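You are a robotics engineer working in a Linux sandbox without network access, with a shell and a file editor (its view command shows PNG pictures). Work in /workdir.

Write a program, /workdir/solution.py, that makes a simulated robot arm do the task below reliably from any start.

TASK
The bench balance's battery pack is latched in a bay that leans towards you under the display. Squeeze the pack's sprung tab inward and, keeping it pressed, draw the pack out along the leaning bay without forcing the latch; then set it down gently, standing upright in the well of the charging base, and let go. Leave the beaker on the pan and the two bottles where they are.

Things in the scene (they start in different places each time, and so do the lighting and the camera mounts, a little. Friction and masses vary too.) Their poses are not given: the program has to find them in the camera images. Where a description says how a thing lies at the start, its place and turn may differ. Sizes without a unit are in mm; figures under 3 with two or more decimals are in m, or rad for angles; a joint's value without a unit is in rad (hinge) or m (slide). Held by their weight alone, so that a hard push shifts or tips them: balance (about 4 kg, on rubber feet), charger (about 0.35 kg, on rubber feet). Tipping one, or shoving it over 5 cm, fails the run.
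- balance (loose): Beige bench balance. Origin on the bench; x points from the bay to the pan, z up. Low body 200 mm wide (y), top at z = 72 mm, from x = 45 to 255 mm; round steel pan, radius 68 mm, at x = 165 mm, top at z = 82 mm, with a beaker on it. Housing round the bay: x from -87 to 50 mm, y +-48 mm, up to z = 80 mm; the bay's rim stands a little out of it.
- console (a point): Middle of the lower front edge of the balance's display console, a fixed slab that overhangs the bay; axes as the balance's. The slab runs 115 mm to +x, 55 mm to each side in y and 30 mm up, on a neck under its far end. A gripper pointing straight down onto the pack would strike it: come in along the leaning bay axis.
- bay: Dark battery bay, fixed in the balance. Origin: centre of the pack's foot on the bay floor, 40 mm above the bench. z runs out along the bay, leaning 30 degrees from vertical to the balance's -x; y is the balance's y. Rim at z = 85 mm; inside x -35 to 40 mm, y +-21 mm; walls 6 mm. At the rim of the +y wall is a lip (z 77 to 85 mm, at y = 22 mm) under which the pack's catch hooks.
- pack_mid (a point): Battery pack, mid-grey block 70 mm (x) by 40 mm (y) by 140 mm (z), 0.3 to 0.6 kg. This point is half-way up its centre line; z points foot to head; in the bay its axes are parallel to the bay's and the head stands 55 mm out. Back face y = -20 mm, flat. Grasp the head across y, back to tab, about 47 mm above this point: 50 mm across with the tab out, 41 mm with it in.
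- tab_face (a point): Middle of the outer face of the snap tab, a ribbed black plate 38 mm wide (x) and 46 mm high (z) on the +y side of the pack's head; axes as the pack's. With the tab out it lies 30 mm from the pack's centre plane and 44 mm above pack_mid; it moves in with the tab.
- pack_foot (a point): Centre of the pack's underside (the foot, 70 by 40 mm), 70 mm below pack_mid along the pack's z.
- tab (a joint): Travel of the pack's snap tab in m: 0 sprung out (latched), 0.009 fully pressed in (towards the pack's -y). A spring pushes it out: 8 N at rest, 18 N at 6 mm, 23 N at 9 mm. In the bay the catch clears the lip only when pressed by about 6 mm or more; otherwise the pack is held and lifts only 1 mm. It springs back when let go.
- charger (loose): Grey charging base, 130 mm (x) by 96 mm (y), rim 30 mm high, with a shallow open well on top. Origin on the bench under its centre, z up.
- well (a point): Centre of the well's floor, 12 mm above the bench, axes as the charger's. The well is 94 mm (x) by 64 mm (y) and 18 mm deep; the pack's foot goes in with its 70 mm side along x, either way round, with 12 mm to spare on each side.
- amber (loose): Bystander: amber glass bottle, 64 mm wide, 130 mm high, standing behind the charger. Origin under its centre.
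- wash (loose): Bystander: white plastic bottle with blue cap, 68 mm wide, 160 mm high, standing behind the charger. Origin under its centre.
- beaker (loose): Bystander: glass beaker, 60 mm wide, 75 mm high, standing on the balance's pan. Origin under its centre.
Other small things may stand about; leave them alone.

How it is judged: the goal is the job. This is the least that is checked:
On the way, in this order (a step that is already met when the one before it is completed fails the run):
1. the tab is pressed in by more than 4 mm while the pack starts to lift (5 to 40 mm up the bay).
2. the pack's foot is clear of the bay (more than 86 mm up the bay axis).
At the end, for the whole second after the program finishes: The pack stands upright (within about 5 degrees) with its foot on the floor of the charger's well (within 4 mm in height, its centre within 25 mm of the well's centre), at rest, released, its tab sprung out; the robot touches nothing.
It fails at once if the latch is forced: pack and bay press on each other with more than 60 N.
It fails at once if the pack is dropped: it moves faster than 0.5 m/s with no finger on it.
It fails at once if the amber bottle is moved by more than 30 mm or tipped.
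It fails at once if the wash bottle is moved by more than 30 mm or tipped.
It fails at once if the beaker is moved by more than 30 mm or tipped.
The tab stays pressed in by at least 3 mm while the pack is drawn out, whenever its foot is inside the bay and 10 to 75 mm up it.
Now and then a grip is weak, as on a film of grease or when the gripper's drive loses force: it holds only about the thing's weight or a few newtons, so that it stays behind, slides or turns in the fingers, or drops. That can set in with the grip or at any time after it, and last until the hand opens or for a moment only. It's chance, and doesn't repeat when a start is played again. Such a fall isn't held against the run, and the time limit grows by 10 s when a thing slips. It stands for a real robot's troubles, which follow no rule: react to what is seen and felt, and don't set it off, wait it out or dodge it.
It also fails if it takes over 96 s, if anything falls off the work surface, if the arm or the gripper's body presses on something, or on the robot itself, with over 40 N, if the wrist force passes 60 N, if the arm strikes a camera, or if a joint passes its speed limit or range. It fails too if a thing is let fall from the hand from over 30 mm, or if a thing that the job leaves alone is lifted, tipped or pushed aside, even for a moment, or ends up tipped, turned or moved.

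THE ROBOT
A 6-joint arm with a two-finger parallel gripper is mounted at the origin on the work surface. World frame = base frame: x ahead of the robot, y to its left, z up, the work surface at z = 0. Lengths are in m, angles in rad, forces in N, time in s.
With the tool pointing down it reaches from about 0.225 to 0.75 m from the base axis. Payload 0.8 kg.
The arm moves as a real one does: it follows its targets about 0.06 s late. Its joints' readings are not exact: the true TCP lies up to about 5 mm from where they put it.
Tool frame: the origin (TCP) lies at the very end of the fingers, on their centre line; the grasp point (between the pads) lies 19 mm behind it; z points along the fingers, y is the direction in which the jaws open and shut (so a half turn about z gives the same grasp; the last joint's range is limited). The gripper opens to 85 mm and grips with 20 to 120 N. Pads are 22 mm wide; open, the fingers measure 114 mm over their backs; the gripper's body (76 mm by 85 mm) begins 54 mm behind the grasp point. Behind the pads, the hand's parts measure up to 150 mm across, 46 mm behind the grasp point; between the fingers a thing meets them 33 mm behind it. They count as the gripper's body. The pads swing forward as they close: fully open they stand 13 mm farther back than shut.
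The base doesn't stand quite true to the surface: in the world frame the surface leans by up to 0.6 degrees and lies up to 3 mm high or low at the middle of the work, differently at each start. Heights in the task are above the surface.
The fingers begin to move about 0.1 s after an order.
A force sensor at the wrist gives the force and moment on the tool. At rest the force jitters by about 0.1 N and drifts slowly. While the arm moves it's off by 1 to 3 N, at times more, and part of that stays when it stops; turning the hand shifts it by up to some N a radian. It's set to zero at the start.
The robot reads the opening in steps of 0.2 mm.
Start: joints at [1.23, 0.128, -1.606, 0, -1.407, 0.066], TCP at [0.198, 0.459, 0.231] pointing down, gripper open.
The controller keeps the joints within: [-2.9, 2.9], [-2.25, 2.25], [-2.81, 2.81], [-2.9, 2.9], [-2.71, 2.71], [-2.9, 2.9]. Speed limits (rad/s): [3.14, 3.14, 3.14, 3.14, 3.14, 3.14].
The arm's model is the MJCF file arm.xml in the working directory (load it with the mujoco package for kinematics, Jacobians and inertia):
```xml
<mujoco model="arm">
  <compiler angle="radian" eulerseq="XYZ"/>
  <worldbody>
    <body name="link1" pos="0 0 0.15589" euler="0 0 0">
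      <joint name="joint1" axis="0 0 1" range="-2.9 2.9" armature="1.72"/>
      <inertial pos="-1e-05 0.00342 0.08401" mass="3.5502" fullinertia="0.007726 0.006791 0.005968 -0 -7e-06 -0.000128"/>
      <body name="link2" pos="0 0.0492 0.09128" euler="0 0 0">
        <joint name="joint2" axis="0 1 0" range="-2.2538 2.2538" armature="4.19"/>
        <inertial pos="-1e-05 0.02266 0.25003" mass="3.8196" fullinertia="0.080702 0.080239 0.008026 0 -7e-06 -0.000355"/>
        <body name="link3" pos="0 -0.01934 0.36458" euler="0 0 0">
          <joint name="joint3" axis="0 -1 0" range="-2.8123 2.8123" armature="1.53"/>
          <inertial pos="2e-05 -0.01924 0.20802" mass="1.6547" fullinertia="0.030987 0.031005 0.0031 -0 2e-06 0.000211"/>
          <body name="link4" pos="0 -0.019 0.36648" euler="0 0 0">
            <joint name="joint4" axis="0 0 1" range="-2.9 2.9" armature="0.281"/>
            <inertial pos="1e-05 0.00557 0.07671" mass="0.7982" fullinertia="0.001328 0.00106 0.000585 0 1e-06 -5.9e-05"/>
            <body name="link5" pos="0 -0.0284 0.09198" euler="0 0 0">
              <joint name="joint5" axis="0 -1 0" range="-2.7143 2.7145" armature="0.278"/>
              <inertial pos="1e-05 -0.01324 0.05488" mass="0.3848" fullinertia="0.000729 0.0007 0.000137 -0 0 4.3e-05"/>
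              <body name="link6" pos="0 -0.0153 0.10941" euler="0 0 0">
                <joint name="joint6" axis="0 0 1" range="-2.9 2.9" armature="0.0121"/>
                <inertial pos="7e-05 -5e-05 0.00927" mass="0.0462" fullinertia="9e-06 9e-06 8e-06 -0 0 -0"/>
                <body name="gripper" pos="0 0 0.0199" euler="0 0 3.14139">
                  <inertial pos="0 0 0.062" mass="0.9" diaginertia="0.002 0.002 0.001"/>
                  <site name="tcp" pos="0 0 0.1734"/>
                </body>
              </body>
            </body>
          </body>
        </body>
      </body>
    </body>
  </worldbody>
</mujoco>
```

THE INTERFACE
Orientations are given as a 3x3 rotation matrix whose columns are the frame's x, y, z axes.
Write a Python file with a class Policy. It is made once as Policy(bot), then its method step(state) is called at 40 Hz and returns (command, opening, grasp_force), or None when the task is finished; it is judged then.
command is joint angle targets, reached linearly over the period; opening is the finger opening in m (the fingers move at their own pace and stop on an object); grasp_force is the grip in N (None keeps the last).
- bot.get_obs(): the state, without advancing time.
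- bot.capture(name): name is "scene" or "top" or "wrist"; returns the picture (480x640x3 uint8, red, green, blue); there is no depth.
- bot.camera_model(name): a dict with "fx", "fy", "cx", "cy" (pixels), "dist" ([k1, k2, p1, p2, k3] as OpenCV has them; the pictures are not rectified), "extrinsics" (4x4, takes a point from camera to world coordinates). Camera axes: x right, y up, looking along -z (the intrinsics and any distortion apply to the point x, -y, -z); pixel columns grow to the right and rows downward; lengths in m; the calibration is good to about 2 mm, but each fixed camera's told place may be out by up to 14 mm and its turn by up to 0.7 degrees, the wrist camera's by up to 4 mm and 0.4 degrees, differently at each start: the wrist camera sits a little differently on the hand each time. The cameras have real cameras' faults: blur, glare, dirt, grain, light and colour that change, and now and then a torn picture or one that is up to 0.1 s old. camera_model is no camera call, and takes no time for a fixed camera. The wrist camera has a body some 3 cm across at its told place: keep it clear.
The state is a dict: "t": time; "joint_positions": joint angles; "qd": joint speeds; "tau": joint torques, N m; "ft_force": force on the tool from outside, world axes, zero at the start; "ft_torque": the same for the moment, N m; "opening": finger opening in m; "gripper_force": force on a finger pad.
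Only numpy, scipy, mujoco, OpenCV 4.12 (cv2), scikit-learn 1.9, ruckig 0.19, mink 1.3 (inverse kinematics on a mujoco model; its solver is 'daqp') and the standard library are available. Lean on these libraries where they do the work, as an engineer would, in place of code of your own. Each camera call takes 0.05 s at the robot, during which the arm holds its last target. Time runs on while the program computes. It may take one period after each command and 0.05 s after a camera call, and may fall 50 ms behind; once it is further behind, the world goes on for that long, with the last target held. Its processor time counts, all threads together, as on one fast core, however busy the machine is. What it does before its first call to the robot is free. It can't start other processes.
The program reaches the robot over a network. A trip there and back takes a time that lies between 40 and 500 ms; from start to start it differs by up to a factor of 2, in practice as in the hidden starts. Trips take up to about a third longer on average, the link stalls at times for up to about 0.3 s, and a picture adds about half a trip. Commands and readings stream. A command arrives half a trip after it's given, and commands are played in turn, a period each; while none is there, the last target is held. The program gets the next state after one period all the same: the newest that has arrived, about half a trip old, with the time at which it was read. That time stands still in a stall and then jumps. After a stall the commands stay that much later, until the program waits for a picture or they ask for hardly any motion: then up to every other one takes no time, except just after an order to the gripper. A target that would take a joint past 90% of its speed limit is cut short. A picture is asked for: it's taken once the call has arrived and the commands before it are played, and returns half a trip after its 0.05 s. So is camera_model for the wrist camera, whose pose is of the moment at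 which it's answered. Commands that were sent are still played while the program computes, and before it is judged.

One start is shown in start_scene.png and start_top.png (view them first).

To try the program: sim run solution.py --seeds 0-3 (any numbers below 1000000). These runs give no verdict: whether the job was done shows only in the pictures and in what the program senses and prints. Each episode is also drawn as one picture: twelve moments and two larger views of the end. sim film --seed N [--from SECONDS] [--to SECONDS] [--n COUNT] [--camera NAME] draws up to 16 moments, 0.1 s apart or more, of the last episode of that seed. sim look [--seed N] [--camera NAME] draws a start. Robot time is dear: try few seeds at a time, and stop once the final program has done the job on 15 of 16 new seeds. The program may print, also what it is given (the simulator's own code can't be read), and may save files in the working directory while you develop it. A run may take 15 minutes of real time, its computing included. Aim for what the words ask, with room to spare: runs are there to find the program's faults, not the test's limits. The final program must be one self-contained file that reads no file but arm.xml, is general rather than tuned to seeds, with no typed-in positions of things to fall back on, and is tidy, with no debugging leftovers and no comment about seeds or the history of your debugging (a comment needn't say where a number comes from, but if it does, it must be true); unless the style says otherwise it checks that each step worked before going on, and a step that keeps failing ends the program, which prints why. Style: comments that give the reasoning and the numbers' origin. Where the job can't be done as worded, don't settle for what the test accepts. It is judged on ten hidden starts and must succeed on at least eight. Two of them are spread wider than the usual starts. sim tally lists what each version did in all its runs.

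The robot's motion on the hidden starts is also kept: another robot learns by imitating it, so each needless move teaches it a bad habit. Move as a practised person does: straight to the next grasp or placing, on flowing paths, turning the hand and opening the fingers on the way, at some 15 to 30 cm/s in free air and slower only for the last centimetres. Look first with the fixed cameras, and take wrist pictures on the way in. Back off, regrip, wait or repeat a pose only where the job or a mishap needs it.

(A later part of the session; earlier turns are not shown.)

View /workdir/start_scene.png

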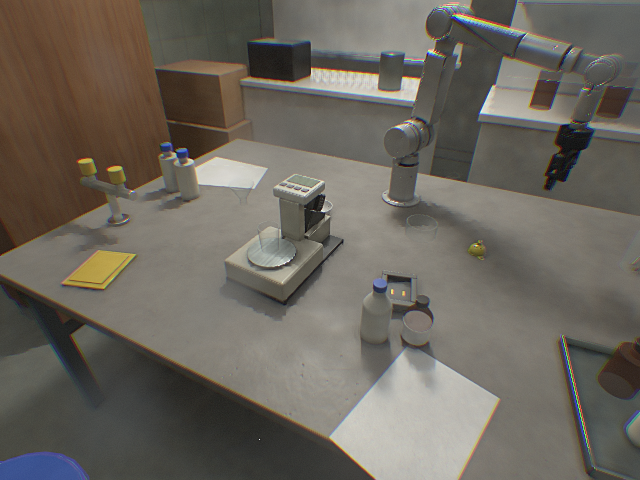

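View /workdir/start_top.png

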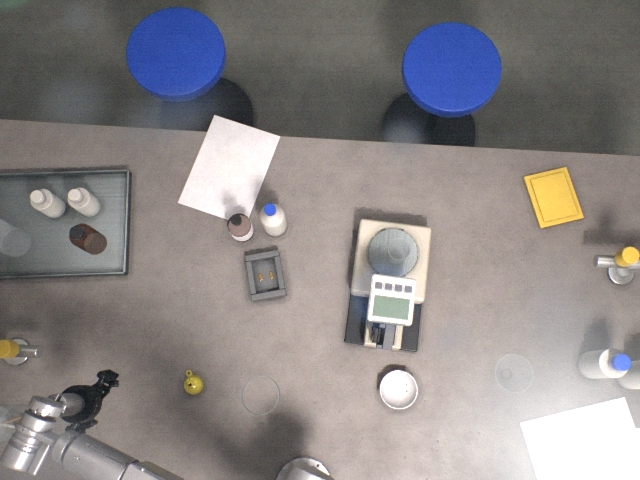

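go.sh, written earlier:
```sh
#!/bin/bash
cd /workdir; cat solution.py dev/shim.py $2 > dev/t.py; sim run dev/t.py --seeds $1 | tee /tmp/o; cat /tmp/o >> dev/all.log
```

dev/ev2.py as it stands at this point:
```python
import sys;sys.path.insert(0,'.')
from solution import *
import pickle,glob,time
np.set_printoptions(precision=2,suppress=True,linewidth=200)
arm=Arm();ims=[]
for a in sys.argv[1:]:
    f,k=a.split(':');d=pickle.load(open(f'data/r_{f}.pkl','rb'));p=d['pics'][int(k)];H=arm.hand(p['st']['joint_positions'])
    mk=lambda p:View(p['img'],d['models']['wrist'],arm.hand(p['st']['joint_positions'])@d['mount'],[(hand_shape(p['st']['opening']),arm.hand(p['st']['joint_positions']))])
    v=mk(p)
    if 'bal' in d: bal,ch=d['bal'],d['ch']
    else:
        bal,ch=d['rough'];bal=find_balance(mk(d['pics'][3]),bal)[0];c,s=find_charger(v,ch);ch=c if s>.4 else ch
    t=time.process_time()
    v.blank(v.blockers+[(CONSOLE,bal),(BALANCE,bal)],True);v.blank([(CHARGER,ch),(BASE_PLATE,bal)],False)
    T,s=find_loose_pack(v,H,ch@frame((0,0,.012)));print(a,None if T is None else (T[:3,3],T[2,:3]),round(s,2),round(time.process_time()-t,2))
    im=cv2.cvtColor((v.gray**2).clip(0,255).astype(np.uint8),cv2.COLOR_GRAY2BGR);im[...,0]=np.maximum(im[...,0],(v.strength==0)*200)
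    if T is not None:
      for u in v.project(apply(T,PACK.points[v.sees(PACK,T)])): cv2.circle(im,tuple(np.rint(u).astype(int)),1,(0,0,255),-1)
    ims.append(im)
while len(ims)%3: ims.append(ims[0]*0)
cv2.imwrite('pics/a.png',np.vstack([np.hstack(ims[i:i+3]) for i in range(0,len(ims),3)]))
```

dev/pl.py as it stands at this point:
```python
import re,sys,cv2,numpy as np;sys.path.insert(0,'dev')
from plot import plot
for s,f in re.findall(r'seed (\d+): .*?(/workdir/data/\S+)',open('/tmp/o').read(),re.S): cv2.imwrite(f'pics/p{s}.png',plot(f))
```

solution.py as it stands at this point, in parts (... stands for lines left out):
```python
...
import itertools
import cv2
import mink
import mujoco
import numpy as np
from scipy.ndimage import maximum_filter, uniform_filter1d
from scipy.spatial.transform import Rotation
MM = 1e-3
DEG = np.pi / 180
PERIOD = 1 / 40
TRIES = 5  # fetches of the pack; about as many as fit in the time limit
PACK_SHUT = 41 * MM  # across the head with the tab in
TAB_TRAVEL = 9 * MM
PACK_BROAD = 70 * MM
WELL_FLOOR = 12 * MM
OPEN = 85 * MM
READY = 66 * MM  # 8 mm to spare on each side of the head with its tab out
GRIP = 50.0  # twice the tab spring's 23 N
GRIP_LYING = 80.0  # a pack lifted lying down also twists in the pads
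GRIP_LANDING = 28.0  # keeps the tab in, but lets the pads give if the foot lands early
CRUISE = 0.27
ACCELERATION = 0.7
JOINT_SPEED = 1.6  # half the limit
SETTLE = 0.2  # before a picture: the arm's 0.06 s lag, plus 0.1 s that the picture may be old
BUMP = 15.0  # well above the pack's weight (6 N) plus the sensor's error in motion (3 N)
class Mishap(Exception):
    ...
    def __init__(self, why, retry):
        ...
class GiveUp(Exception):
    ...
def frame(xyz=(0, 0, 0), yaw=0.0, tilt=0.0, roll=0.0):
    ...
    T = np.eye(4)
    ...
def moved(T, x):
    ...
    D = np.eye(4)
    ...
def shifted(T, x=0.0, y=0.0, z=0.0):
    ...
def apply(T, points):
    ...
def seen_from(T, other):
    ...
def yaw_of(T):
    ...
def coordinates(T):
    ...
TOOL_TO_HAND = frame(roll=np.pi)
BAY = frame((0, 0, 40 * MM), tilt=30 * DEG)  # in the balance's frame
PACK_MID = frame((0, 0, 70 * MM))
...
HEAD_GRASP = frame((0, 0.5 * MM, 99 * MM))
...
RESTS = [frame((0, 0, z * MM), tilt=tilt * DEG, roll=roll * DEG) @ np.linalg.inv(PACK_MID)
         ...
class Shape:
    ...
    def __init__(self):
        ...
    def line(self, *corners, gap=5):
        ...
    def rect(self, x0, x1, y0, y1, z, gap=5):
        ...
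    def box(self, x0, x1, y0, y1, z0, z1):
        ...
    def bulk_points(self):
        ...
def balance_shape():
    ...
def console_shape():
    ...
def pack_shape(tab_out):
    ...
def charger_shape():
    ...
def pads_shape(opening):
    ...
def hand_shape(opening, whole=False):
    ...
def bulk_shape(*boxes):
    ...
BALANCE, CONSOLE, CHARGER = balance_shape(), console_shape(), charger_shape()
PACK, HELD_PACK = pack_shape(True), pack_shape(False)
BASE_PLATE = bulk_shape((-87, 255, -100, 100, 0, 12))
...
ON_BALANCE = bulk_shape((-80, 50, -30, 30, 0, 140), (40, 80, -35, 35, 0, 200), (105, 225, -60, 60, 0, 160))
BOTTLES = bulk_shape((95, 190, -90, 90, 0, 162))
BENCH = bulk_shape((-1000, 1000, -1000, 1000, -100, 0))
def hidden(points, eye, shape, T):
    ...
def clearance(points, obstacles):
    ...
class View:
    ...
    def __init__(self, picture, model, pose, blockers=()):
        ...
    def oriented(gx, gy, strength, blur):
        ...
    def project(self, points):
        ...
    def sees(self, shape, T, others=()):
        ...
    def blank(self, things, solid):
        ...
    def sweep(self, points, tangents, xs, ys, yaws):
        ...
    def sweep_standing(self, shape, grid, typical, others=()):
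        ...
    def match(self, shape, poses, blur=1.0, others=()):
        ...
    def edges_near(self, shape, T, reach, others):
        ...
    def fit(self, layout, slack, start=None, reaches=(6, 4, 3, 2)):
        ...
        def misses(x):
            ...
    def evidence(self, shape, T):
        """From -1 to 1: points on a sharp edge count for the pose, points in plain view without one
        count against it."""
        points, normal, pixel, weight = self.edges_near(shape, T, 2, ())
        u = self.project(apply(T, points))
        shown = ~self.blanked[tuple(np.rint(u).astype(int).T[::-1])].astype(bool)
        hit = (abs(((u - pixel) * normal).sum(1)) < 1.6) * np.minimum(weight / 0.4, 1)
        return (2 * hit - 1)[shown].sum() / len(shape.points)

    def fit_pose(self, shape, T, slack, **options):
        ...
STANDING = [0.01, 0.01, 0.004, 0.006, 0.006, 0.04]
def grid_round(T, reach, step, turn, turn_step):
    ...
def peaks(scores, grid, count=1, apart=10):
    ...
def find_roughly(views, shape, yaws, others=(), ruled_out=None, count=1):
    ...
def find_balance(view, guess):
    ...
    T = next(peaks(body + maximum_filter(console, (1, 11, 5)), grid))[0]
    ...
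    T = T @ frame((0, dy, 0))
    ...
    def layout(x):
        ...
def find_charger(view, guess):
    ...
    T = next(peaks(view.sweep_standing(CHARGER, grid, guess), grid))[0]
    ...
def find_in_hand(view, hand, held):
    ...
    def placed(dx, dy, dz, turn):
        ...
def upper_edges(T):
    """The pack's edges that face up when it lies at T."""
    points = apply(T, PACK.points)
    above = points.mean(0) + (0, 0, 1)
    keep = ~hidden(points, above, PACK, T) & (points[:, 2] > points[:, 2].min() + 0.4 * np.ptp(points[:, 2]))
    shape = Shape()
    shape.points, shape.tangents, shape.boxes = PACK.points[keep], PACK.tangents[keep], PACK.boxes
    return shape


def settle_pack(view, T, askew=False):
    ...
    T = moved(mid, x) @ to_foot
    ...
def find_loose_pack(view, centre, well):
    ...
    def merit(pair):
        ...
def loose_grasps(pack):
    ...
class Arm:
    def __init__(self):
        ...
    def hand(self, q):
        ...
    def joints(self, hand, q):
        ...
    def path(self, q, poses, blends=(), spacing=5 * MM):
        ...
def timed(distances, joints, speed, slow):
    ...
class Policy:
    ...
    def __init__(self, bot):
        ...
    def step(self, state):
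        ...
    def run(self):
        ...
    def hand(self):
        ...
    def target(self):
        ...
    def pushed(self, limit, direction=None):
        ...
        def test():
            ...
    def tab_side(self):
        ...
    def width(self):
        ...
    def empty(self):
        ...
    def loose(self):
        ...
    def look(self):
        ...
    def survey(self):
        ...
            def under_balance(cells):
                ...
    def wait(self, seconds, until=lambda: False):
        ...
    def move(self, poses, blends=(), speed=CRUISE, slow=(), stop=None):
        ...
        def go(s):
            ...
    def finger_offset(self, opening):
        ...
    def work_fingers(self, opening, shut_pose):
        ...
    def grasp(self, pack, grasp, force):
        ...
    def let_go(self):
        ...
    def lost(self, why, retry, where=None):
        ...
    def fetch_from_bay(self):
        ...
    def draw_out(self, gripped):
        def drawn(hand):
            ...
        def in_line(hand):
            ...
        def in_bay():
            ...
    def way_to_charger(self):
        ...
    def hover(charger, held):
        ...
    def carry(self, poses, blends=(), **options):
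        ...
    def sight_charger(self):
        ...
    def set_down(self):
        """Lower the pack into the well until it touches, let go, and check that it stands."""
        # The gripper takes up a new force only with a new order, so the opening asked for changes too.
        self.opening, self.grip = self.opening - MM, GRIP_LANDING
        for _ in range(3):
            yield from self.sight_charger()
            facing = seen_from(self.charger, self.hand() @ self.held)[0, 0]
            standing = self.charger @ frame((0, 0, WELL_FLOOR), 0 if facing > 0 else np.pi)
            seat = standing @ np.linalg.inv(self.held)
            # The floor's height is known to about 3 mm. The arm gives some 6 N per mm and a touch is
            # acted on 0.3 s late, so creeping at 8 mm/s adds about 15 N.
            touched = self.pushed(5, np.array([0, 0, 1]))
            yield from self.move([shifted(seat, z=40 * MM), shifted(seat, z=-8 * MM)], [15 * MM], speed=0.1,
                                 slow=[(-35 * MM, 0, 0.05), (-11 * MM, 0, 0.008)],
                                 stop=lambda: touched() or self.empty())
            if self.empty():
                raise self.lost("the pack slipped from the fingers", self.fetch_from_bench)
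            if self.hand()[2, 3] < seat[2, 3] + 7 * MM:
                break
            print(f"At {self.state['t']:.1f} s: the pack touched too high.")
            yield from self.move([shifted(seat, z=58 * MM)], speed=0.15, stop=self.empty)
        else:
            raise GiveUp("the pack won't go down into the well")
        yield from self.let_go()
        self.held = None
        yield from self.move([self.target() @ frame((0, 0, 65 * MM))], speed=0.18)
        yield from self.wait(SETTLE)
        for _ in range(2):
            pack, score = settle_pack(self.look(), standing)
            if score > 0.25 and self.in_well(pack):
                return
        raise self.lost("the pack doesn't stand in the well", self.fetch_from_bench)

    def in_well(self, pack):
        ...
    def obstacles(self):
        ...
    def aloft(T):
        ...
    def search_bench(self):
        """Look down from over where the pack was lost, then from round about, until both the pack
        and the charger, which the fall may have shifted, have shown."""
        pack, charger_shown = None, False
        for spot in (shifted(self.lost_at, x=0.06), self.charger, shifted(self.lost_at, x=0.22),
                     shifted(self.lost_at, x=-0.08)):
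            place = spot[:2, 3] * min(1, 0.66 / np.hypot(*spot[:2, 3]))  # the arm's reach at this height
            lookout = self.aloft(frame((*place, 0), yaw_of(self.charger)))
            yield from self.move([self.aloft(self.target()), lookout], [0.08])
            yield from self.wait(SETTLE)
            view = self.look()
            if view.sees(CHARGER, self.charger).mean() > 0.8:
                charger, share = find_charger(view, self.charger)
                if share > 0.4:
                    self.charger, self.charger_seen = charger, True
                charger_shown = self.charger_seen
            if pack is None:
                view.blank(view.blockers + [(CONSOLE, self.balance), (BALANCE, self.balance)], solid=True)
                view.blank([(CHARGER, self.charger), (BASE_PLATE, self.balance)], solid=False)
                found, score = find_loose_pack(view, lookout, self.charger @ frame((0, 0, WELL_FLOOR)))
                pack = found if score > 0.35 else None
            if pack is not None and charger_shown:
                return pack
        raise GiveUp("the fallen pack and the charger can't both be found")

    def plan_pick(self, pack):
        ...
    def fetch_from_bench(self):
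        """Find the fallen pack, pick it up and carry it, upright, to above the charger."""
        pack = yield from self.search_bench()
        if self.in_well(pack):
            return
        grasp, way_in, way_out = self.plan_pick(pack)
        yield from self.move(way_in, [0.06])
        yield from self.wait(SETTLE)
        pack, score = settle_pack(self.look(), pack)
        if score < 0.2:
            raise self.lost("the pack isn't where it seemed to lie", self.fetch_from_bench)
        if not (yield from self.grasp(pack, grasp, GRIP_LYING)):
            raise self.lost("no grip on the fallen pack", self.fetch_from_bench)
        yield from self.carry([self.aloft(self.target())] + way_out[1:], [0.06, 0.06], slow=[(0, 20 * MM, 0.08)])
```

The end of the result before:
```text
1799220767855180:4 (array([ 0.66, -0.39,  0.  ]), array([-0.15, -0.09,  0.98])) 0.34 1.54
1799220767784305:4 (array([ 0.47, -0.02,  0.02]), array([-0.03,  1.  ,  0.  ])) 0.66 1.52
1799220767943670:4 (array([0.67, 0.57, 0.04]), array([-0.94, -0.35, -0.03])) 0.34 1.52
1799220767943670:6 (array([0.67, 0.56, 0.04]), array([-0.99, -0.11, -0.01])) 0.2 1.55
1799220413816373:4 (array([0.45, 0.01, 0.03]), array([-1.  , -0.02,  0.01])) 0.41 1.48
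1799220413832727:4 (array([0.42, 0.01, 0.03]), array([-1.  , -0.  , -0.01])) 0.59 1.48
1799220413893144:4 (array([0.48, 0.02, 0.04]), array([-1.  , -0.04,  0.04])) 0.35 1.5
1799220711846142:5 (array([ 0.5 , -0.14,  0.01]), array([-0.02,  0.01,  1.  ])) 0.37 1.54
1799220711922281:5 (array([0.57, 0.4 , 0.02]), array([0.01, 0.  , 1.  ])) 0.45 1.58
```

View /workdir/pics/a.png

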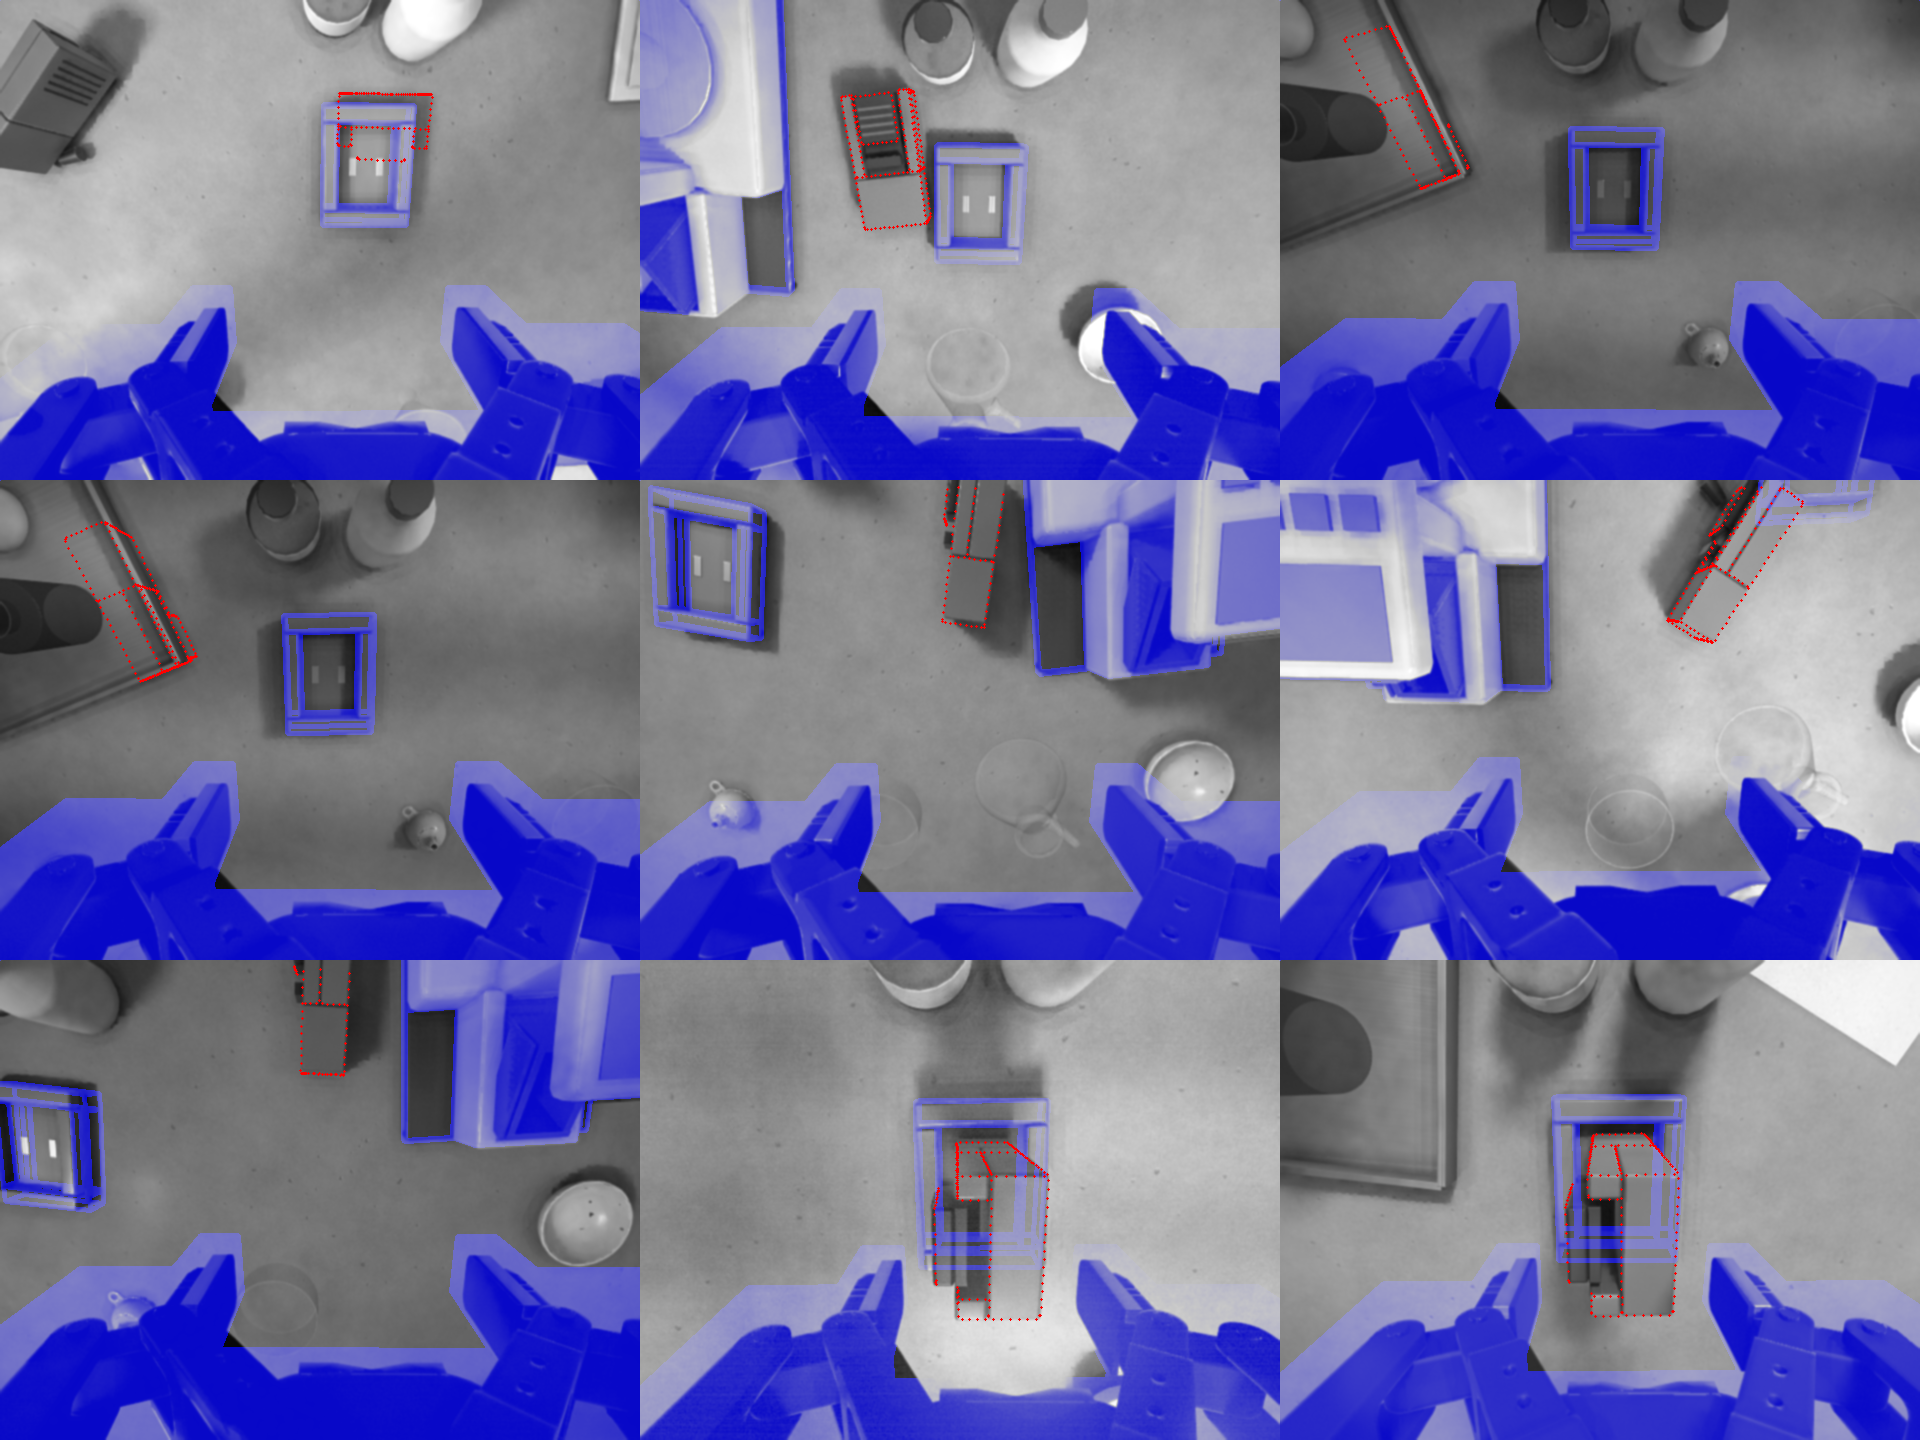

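```bash
cd /workdir; python - <<'E'
s=open('solution.py').read()
s=s.replace('''    points = apply(T, PACK.points)
    above = points.mean(0) + (0, 0, 1)
    keep = ~hidden(points, above, PACK, T) & (points[:, 2] > points[:, 2].min() + 0.4 * np.ptp(points[:, 2]))
''','''    points = apply(T, PACK.points)
    high = points[:, 2] > points[:, 2].min() + 0.6 * np.ptp(points[:, 2])
    level = abs(PACK.tangents @ T[2, :3]) < 0.7
    keep = high & level & ~hidden(points, points.mean(0) + (0, 0, 1), PACK, T)
''')
s=s.replace("return (2 * hit - 1)[shown].sum() / len(shape.points)","return (2 * hit - 1)[shown].sum() / max(shown.sum(), 0.8 * len(shape.points), 1)")
s=s.replace('''        pack, charger_shown = None, False
''','''        pack, evidence, charger_shown = None, -1, False
''').replace('''            if pack is None:
                view.blank''','''            if evidence < 0.55:
                view.blank''').replace('''                found, score = find_loose_pack(view, lookout, self.charger @ frame((0, 0, WELL_FLOOR)))
                pack = found if score > 0.35 else None
            if pack is not None and charger_shown:
                return pack
        raise GiveUp("the fallen pack and the charger can't both be found")
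''','''                found = find_loose_pack(view, lookout, self.charger @ frame((0, 0, WELL_FLOOR)))
                pack, evidence = max(found, (pack, evidence), key=lambda pair: pair[1])
            if evidence >= 0.55 and charger_shown:
                break
        if evidence < 0.35 or not charger_shown:
            raise GiveUp("the fallen pack and the charger can't both be found")
        return pack
''')
s=s.replace('''            pack, score = settle_pack(self.look(), standing)
            if score > 0.25 and''','''            pack, evidence = settle_pack(self.look(), standing)
            if evidence > 0.2 and''').replace('''        pack, score = settle_pack(self.look(), pack)
        if score < 0.2:''','''        view = self.look()
        pack, evidence = max((settle_pack(view, pack, askew) for askew in (False, True)), key=lambda pair: pair[1])
        if evidence < 0.2:''')
open('solution.py','w').write(s)
E
python dev/ev2.py 1799220767855180:4 1799220767784305:4 1799220767943670:4 1799220767943670:6 1799220413816373:4 1799220413832727:4 1799220413893144:4 1799220711846142:5 1799220711922281:5;  dev/go.sh 10-12 dev/i_drop.py; python dev/pl.py;python -c "
import cv2,numpy as np
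cv2.imwrite('pics/a.png',np.vstack([cv2.imread(f'pics/p{s}.png')[800:] for s in (10,11,12)]))"
```

View /workdir/pics/a.png

```text
1799220767855180:4 (array([ 0.6 , -0.35,  0.01]), array([ 0.02, -0.01,  1.  ])) 0.45 1.43
1799220767784305:4 (array([ 0.47, -0.02,  0.02]), array([-0.03,  1.  ,  0.  ])) 0.82 1.54
1799220767943670:4 (array([0.54, 0.54, 0.04]), array([ 1.  , -0.08, -0.03])) 0.29 1.53
1799220767943670:6 (array([0.67, 0.56, 0.04]), array([-0.99, -0.11, -0.01])) 0.23 1.66
1799220413816373:4 (array([0.45, 0.01, 0.03]), array([-1.  , -0.02,  0.01])) 0.75 1.34
1799220413832727:4 (array([0.42, 0.01, 0.03]), array([-1.  , -0.  , -0.01])) 0.88 1.28
1799220413893144:4 (array([0.48, 0.02, 0.04]), array([-1.  , -0.03,  0.03])) 0.54 1.27
1799220711846142:5 (array([ 0.5 , -0.14,  0.01]), array([-0.02,  0.01,  1.  ])) 0.7 1.47
1799220711922281:5 (array([0.56, 0.4 , 0.01]), array([-0.01,  0.02,  1.  ])) 0.74 1.52
seed 10: ran (16.44 s, 1.95 s of it while the program computed)
  peaks (forces smoothed over 0.04 s; joint_speed as a share of its limit): {'wrist_N': 6.93, 'joint_speed': 0.43}
  printed:
    /workdir/data/r_1799220945170333.pkl
    find_balance [12.2 -9.   4.9  0.2 -0.4 -0.1] [ 1.2  0.2  0.6  0.  -0.   0. ] 0.85 0.64
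    INJECT 8.5917
    At 9.9 s: the pack slipped from the fingers.
    find_loose_pack [535.9  -9.3  24. ] [ 0.  -9.9  1.2] 0.62
    find_charger [-6.1 -1.8 -0.9 -0.  -0.  -0.3] 0.76
    in_well [ 24.3 381.   24.9 -55.2  76.8 -86.9]
    Giving up: the pack lies where the hand can't take it.
seed 11: ran (13.92 s, 1.93 s of it while the program computed)
  peaks (forces smoothed over 0.04 s; joint_speed as a share of its limit): {'wrist_N': 6.26, 'joint_speed': 0.34}
  printed:
    /workdir/data/r_1799220945315054.pkl
    find_balance [ 9.3  7.9 -2.4 -0.3 -0.2 -0.8] [ 0.9 -0.2 -0.  -0.   0.   0. ] 0.96 0.49
    INJECT 8.4417
    At 9.7 s: the pack slipped from the fingers.
    find_charger [ -7.6 -10.8  -3.3   0.   -0.   -0.3] 0.64
    find_loose_pack [465.5 -14.6  18. ] [-0.  10.  -0.2] 0.73
    in_well [-27.7  96.5  21.2  66.2  75.7  74.2]
    Giving up: the pack lies where the hand can't take it.
seed 12: ran (16.76 s, 1.95 s of it while the program computed)
  peaks (forces smoothed over 0.04 s; joint_speed as a share of its limit): {'wrist_N': 9.65, 'joint_speed': 0.29}
  printed:
    /workdir/data/r_1799220945317398.pkl
    find_balance [  0.1 -14.7   2.7  -0.4  -0.2   1.3] [ 0.5 -0.1  0.3  0.  -0.   0. ] 0.85 0.71
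    INJECT 9.3417
    At 10.6 s: the pack slipped from the fingers.
    find_loose_pack [622.9  18.4  16.7] [-0.2 -9.9  1.1] 0.59
    find_charger [ 6.6 -7.3  0.1 -0.   0.  -0.9] 0.59
    in_well [ 242.1 -305.3   16.5  -65.2   63.2  -68.7]
    Giving up: the pack lies where the hand can't take it.
seed 10 drawn, picture: /workdir/pics/film_32_10.png
seed 11 drawn, picture: /workdir/pics/film_32_11.png
seed 12 drawn, picture: /workdir/pics/film_32_12.png
3 run
```

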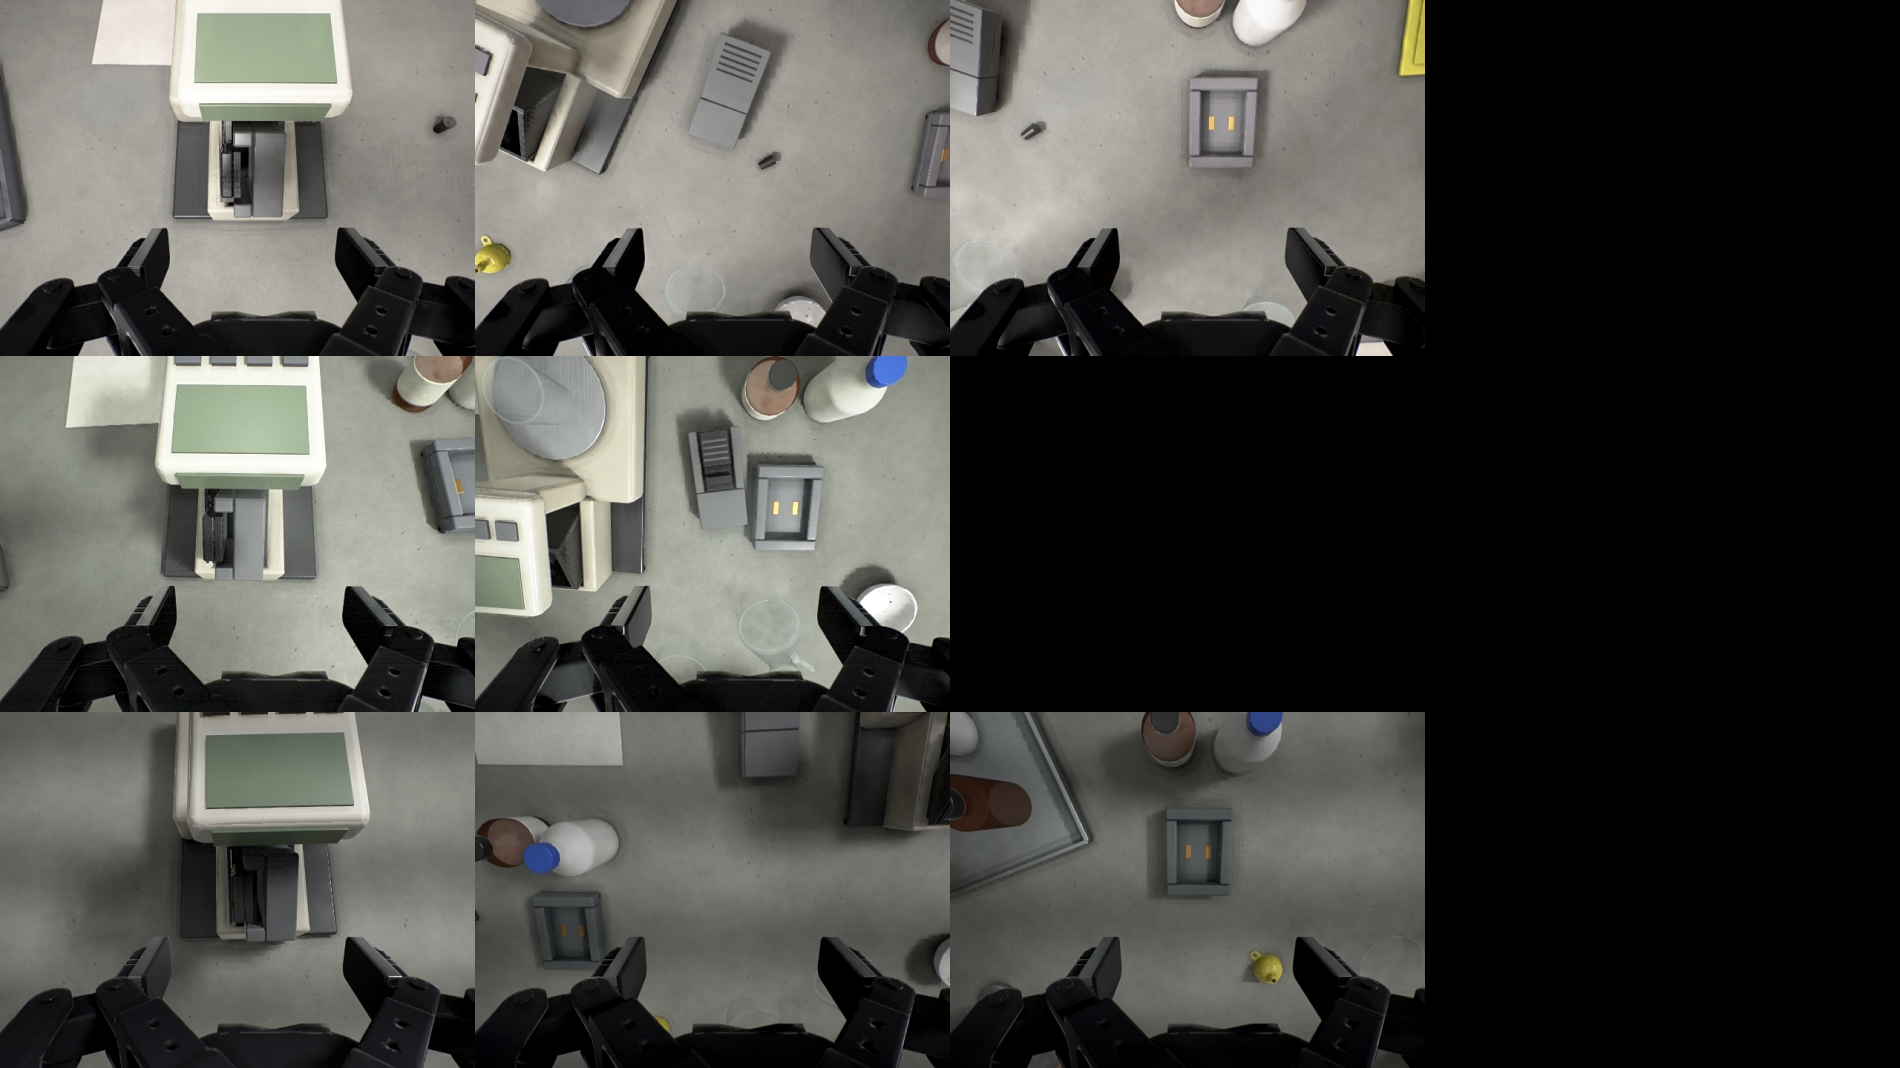

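```bash
cd /workdir; cat > dev/ev3.py <<'E'
import sys;sys.path.insert(0,'.')
from solution import *
import pickle,glob,time
np.set_printoptions(precision=2,suppress=True,linewidth=200)
P=Policy(None);arm=P.arm
def load(a):
    f,k=a.split(':');d=pickle.load(open(f'data/r_{f}.pkl','rb'));p=d['pics'][int(k)];H=arm.hand(p['st']['joint_positions'])
    mk=lambda p:View(p['img'],d['models']['wrist'],arm.hand(p['st']['joint_positions'])@d['mount'],[(hand_shape(p['st']['opening']),arm.hand(p['st']['joint_positions']))])
    v=mk(p)
    if 'bal' in d: bal,ch=d['bal'],d['ch']
    else:
        bal,ch=d['rough'];bal=find_balance(mk(d['pics'][3]),bal)[0];c,s=find_charger(v,ch);ch=c if s>.4 else ch
    v.blank(v.blockers+[(CONSOLE,bal),(BALANCE,bal)],True);v.blank([(CHARGER,ch),(BASE_PLATE,bal)],False)
    T,s=find_loose_pack(v,H,ch@frame((0,0,.012)));return T,bal,ch,p['st']['joint_positions']
if __name__=='__main__':
  C=[load(a) for a in '1799220945170333:4 1799220945315054:4 1799220945317398:4 1799220413816373:4 1799220413832727:4 1799220413893144:4'.split()];pickle.dump(C,open('data/cases.pkl','wb'))
  for pack,P.balance,P.charger,P.q in C:
    print(pack[:3,3],pack[:3,2],P.charger[:2,3],P.balance[:2,3])
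    for flip in (0,1):
      if flip: c=(pack@PACK_MID)[:3,3];pack=frame(c,np.pi)@frame(-c)@pack
      for gi,grasp in enumerate(loose_grasps(pack)):
        held,pick=np.linalg.inv(grasp),pack@grasp;before=pick@frame((0,0,.09));bulk=hand_shape(READY if round(held[1,1]) else OPEN,True).bulk_points()
        hv=[P.hover(P.charger@frame(yaw=h),held) for h in(0,np.pi)]
        print(' ',flip,gi,[round(clearance(apply(T,bulk),P.obstacles())*1e3) for T in(before,pick,*[shifted(h,z=-.058) for h in hv])],arm.path(P.q,[P.aloft(before),before,pick],spacing=.02) is not None,[arm.path(P.q,[P.aloft(h),h],spacing=.02) is not None for h in hv],[arm.path(P.q,[P.aloft(before),before,pick,P.aloft(pick),P.aloft(h),h],spacing=.02) is not None for h in hv])
E
python dev/ev3.py
```

```text
[ 0.54 -0.01  0.02] [ 0.99 -0.09  0.12] [ 0.6  -0.39] [0.55 0.22]
  0 0 [44, 21, 20, 20] False [False, True] [False, False]
  0 1 [44, 21, 20, 20] False [False, True] [False, False]
  0 2 [47, 22, 20, 20] False [False, True] [False, False]
  0 3 [47, 22, 20, 20] False [False, True] [False, False]
  0 4 [21, 21, 20, 20] False [False, True] [False, False]
  0 5 [21, 21, 20, 20] False [False, True] [False, False]
  1 0 [66, 21, 20, 20] False [False, True] [False, False]
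  1 1 [66, 21, 20, 20] False [False, True] [False, False]
  1 2 [71, 22, 20, 20] False [False, True] [False, False]
  1 3 [71, 22, 20, 20] True [False, True] [False, True]
  1 4 [75, 21, 20, 20] False [False, True] [False, False]
  1 5 [75, 21, 20, 20] False [False, True] [False, False]
[ 0.47 -0.01  0.02] [ 0.99 -0.13 -0.02] [ 0.47 -0.11] [0.53 0.21]
  0 0 [-28, -45, 20, 20] False [True, True] [False, False]
  0 1 [-28, -45, 20, 20] False [True, True] [False, False]
  0 2 [-31, -45, -2, 20] False [True, True] [False, False]
  0 3 [-31, -45, -2, 20] False [True, True] [False, False]
  0 4 [-27, -46, 20, 20] False [True, True] [False, False]
  0 5 [-27, -46, 20, 20] False [True, True] [False, False]
  1 0 [45, -5, 20, 20] False [True, True] [False, False]
  1 1 [45, -5, 20, 20] False [True, True] [False, False]
  1 2 [60, -6, -2, 20] True [True, True] [True, True]
  1 3 [60, -6, -2, 20] True [True, True] [True, True]
  1 4 [27, -7, 20, 20] False [True, True] [False, False]
  1 5 [27, -7, 20, 20] False [True, True] [False, False]
[0.62 0.02 0.02] [ 0.97 -0.23  0.11] [0.48 0.38] [ 0.58 -0.2 ]
  0 0 [44, 11, 19, 19] False [True, True] [False, False]
  0 1 [44, 11, 19, 19] False [True, False] [False, False]
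  0 2 [61, 12, 19, 19] False [True, False] [False, False]
  0 3 [61, 12, 19, 19] False [True, False] [False, False]
  0 4 [45, 11, 19, 19] False [True, True] [False, False]
  0 5 [45, 11, 19, 19] False [True, True] [False, False]
  1 0 [70, 11, 19, 19] True [True, True] [True, True]
  1 1 [70, 11, 19, 19] True [True, False] [True, True]
  1 2 [65, 12, 19, 19] True [True, False] [True, False]
  1 3 [65, 12, 19, 19] True [True, False] [True, False]
  1 4 [64, 11, 19, 19] True [True, True] [True, True]
  1 5 [64, 11, 19, 19] True [True, True] [True, True]
[0.45 0.01 0.03] [ 0.98 -0.19  0.01] [0.52 0.27] [ 0.48 -0.16]
  0 0 [-2, -6, 86, 8] False [True, True] [False, False]
  0 1 [-2, -6, 86, -14] False [True, True] [False, False]
  0 2 [8, -2, 87, -17] True [True, False] [True, False]
  0 3 [8, -2, 87, -40] False [True, False] [False, False]
  0 4 [-8, -15, 86, 18] False [True, True] [False, False]
  0 5 [-8, -15, 86, 18] False [True, True] [False, False]
  1 0 [69, 26, 86, 8] True [True, True] [True, True]
  1 1 [69, 26, 86, -14] True [True, True] [True, True]
  1 2 [62, 26, 87, -17] True [True, False] [True, False]
  1 3 [62, 26, 87, -40] True [True, False] [True, False]
  1 4 [68, 25, 86, 18] False [True, True] [False, False]
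  1 5 [68, 25, 86, 18] False [True, True] [False, False]
[0.42 0.01 0.03] [ 0.69 -0.72 -0.01] [ 0.56 -0.15] [0.51 0.24]
  0 0 [-31, -5, 86, 8] True [True, False] [True, False]
  0 1 [7, -5, 86, -14] True [False, False] [False, False]
  0 2 [11, 15, 87, -17] True [False, False] [False, False]
  0 3 [34, 15, 87, -40] True [False, False] [False, False]
  0 4 [-47, -47, 86, 18] True [True, False] [True, False]
  0 5 [-35, -47, 86, 18] True [False, True] [False, True]
  1 0 [69, 28, 86, 8] True [True, False] [True, False]
  1 1 [69, 28, 86, -14] True [False, False] [False, False]
  1 2 [75, 28, 87, -17] True [False, False] [False, False]
  1 3 [75, 28, 87, -40] True [False, False] [False, False]
  1 4 [63, 24, 86, 18] True [True, False] [True, False]
  1 5 [63, 29, 86, 18] True [False, True] [False, True]
[0.48 0.02 0.04] [ 0.97 -0.26  0.03] [0.47 0.33] [ 0.46 -0.17]
  0 0 [38, 8, 86, 8] False [True, True] [False, False]
  0 1 [38, 8, 86, -14] False [True, True] [False, False]
  0 2 [46, 10, 87, -17] False [True, True] [False, False]
  0 3 [46, 10, 87, -40] False [True, True] [False, False]
  0 4 [23, 6, 86, 18] False [True, True] [False, False]
  0 5 [23, 6, 86, 18] False [True, True] [False, False]
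  1 0 [69, 37, 86, 8] True [True, True] [True, True]
  1 1 [69, 37, 86, -14] True [True, True] [True, True]
  1 2 [66, 37, 87, -17] True [True, True] [True, True]
  1 3 [66, 37, 87, -40] True [True, True] [True, True]
  1 4 [73, 37, 86, 18] True [True, True] [True, True]
  1 5 [73, 37, 86, 18] False [True, True] [False, False]
```

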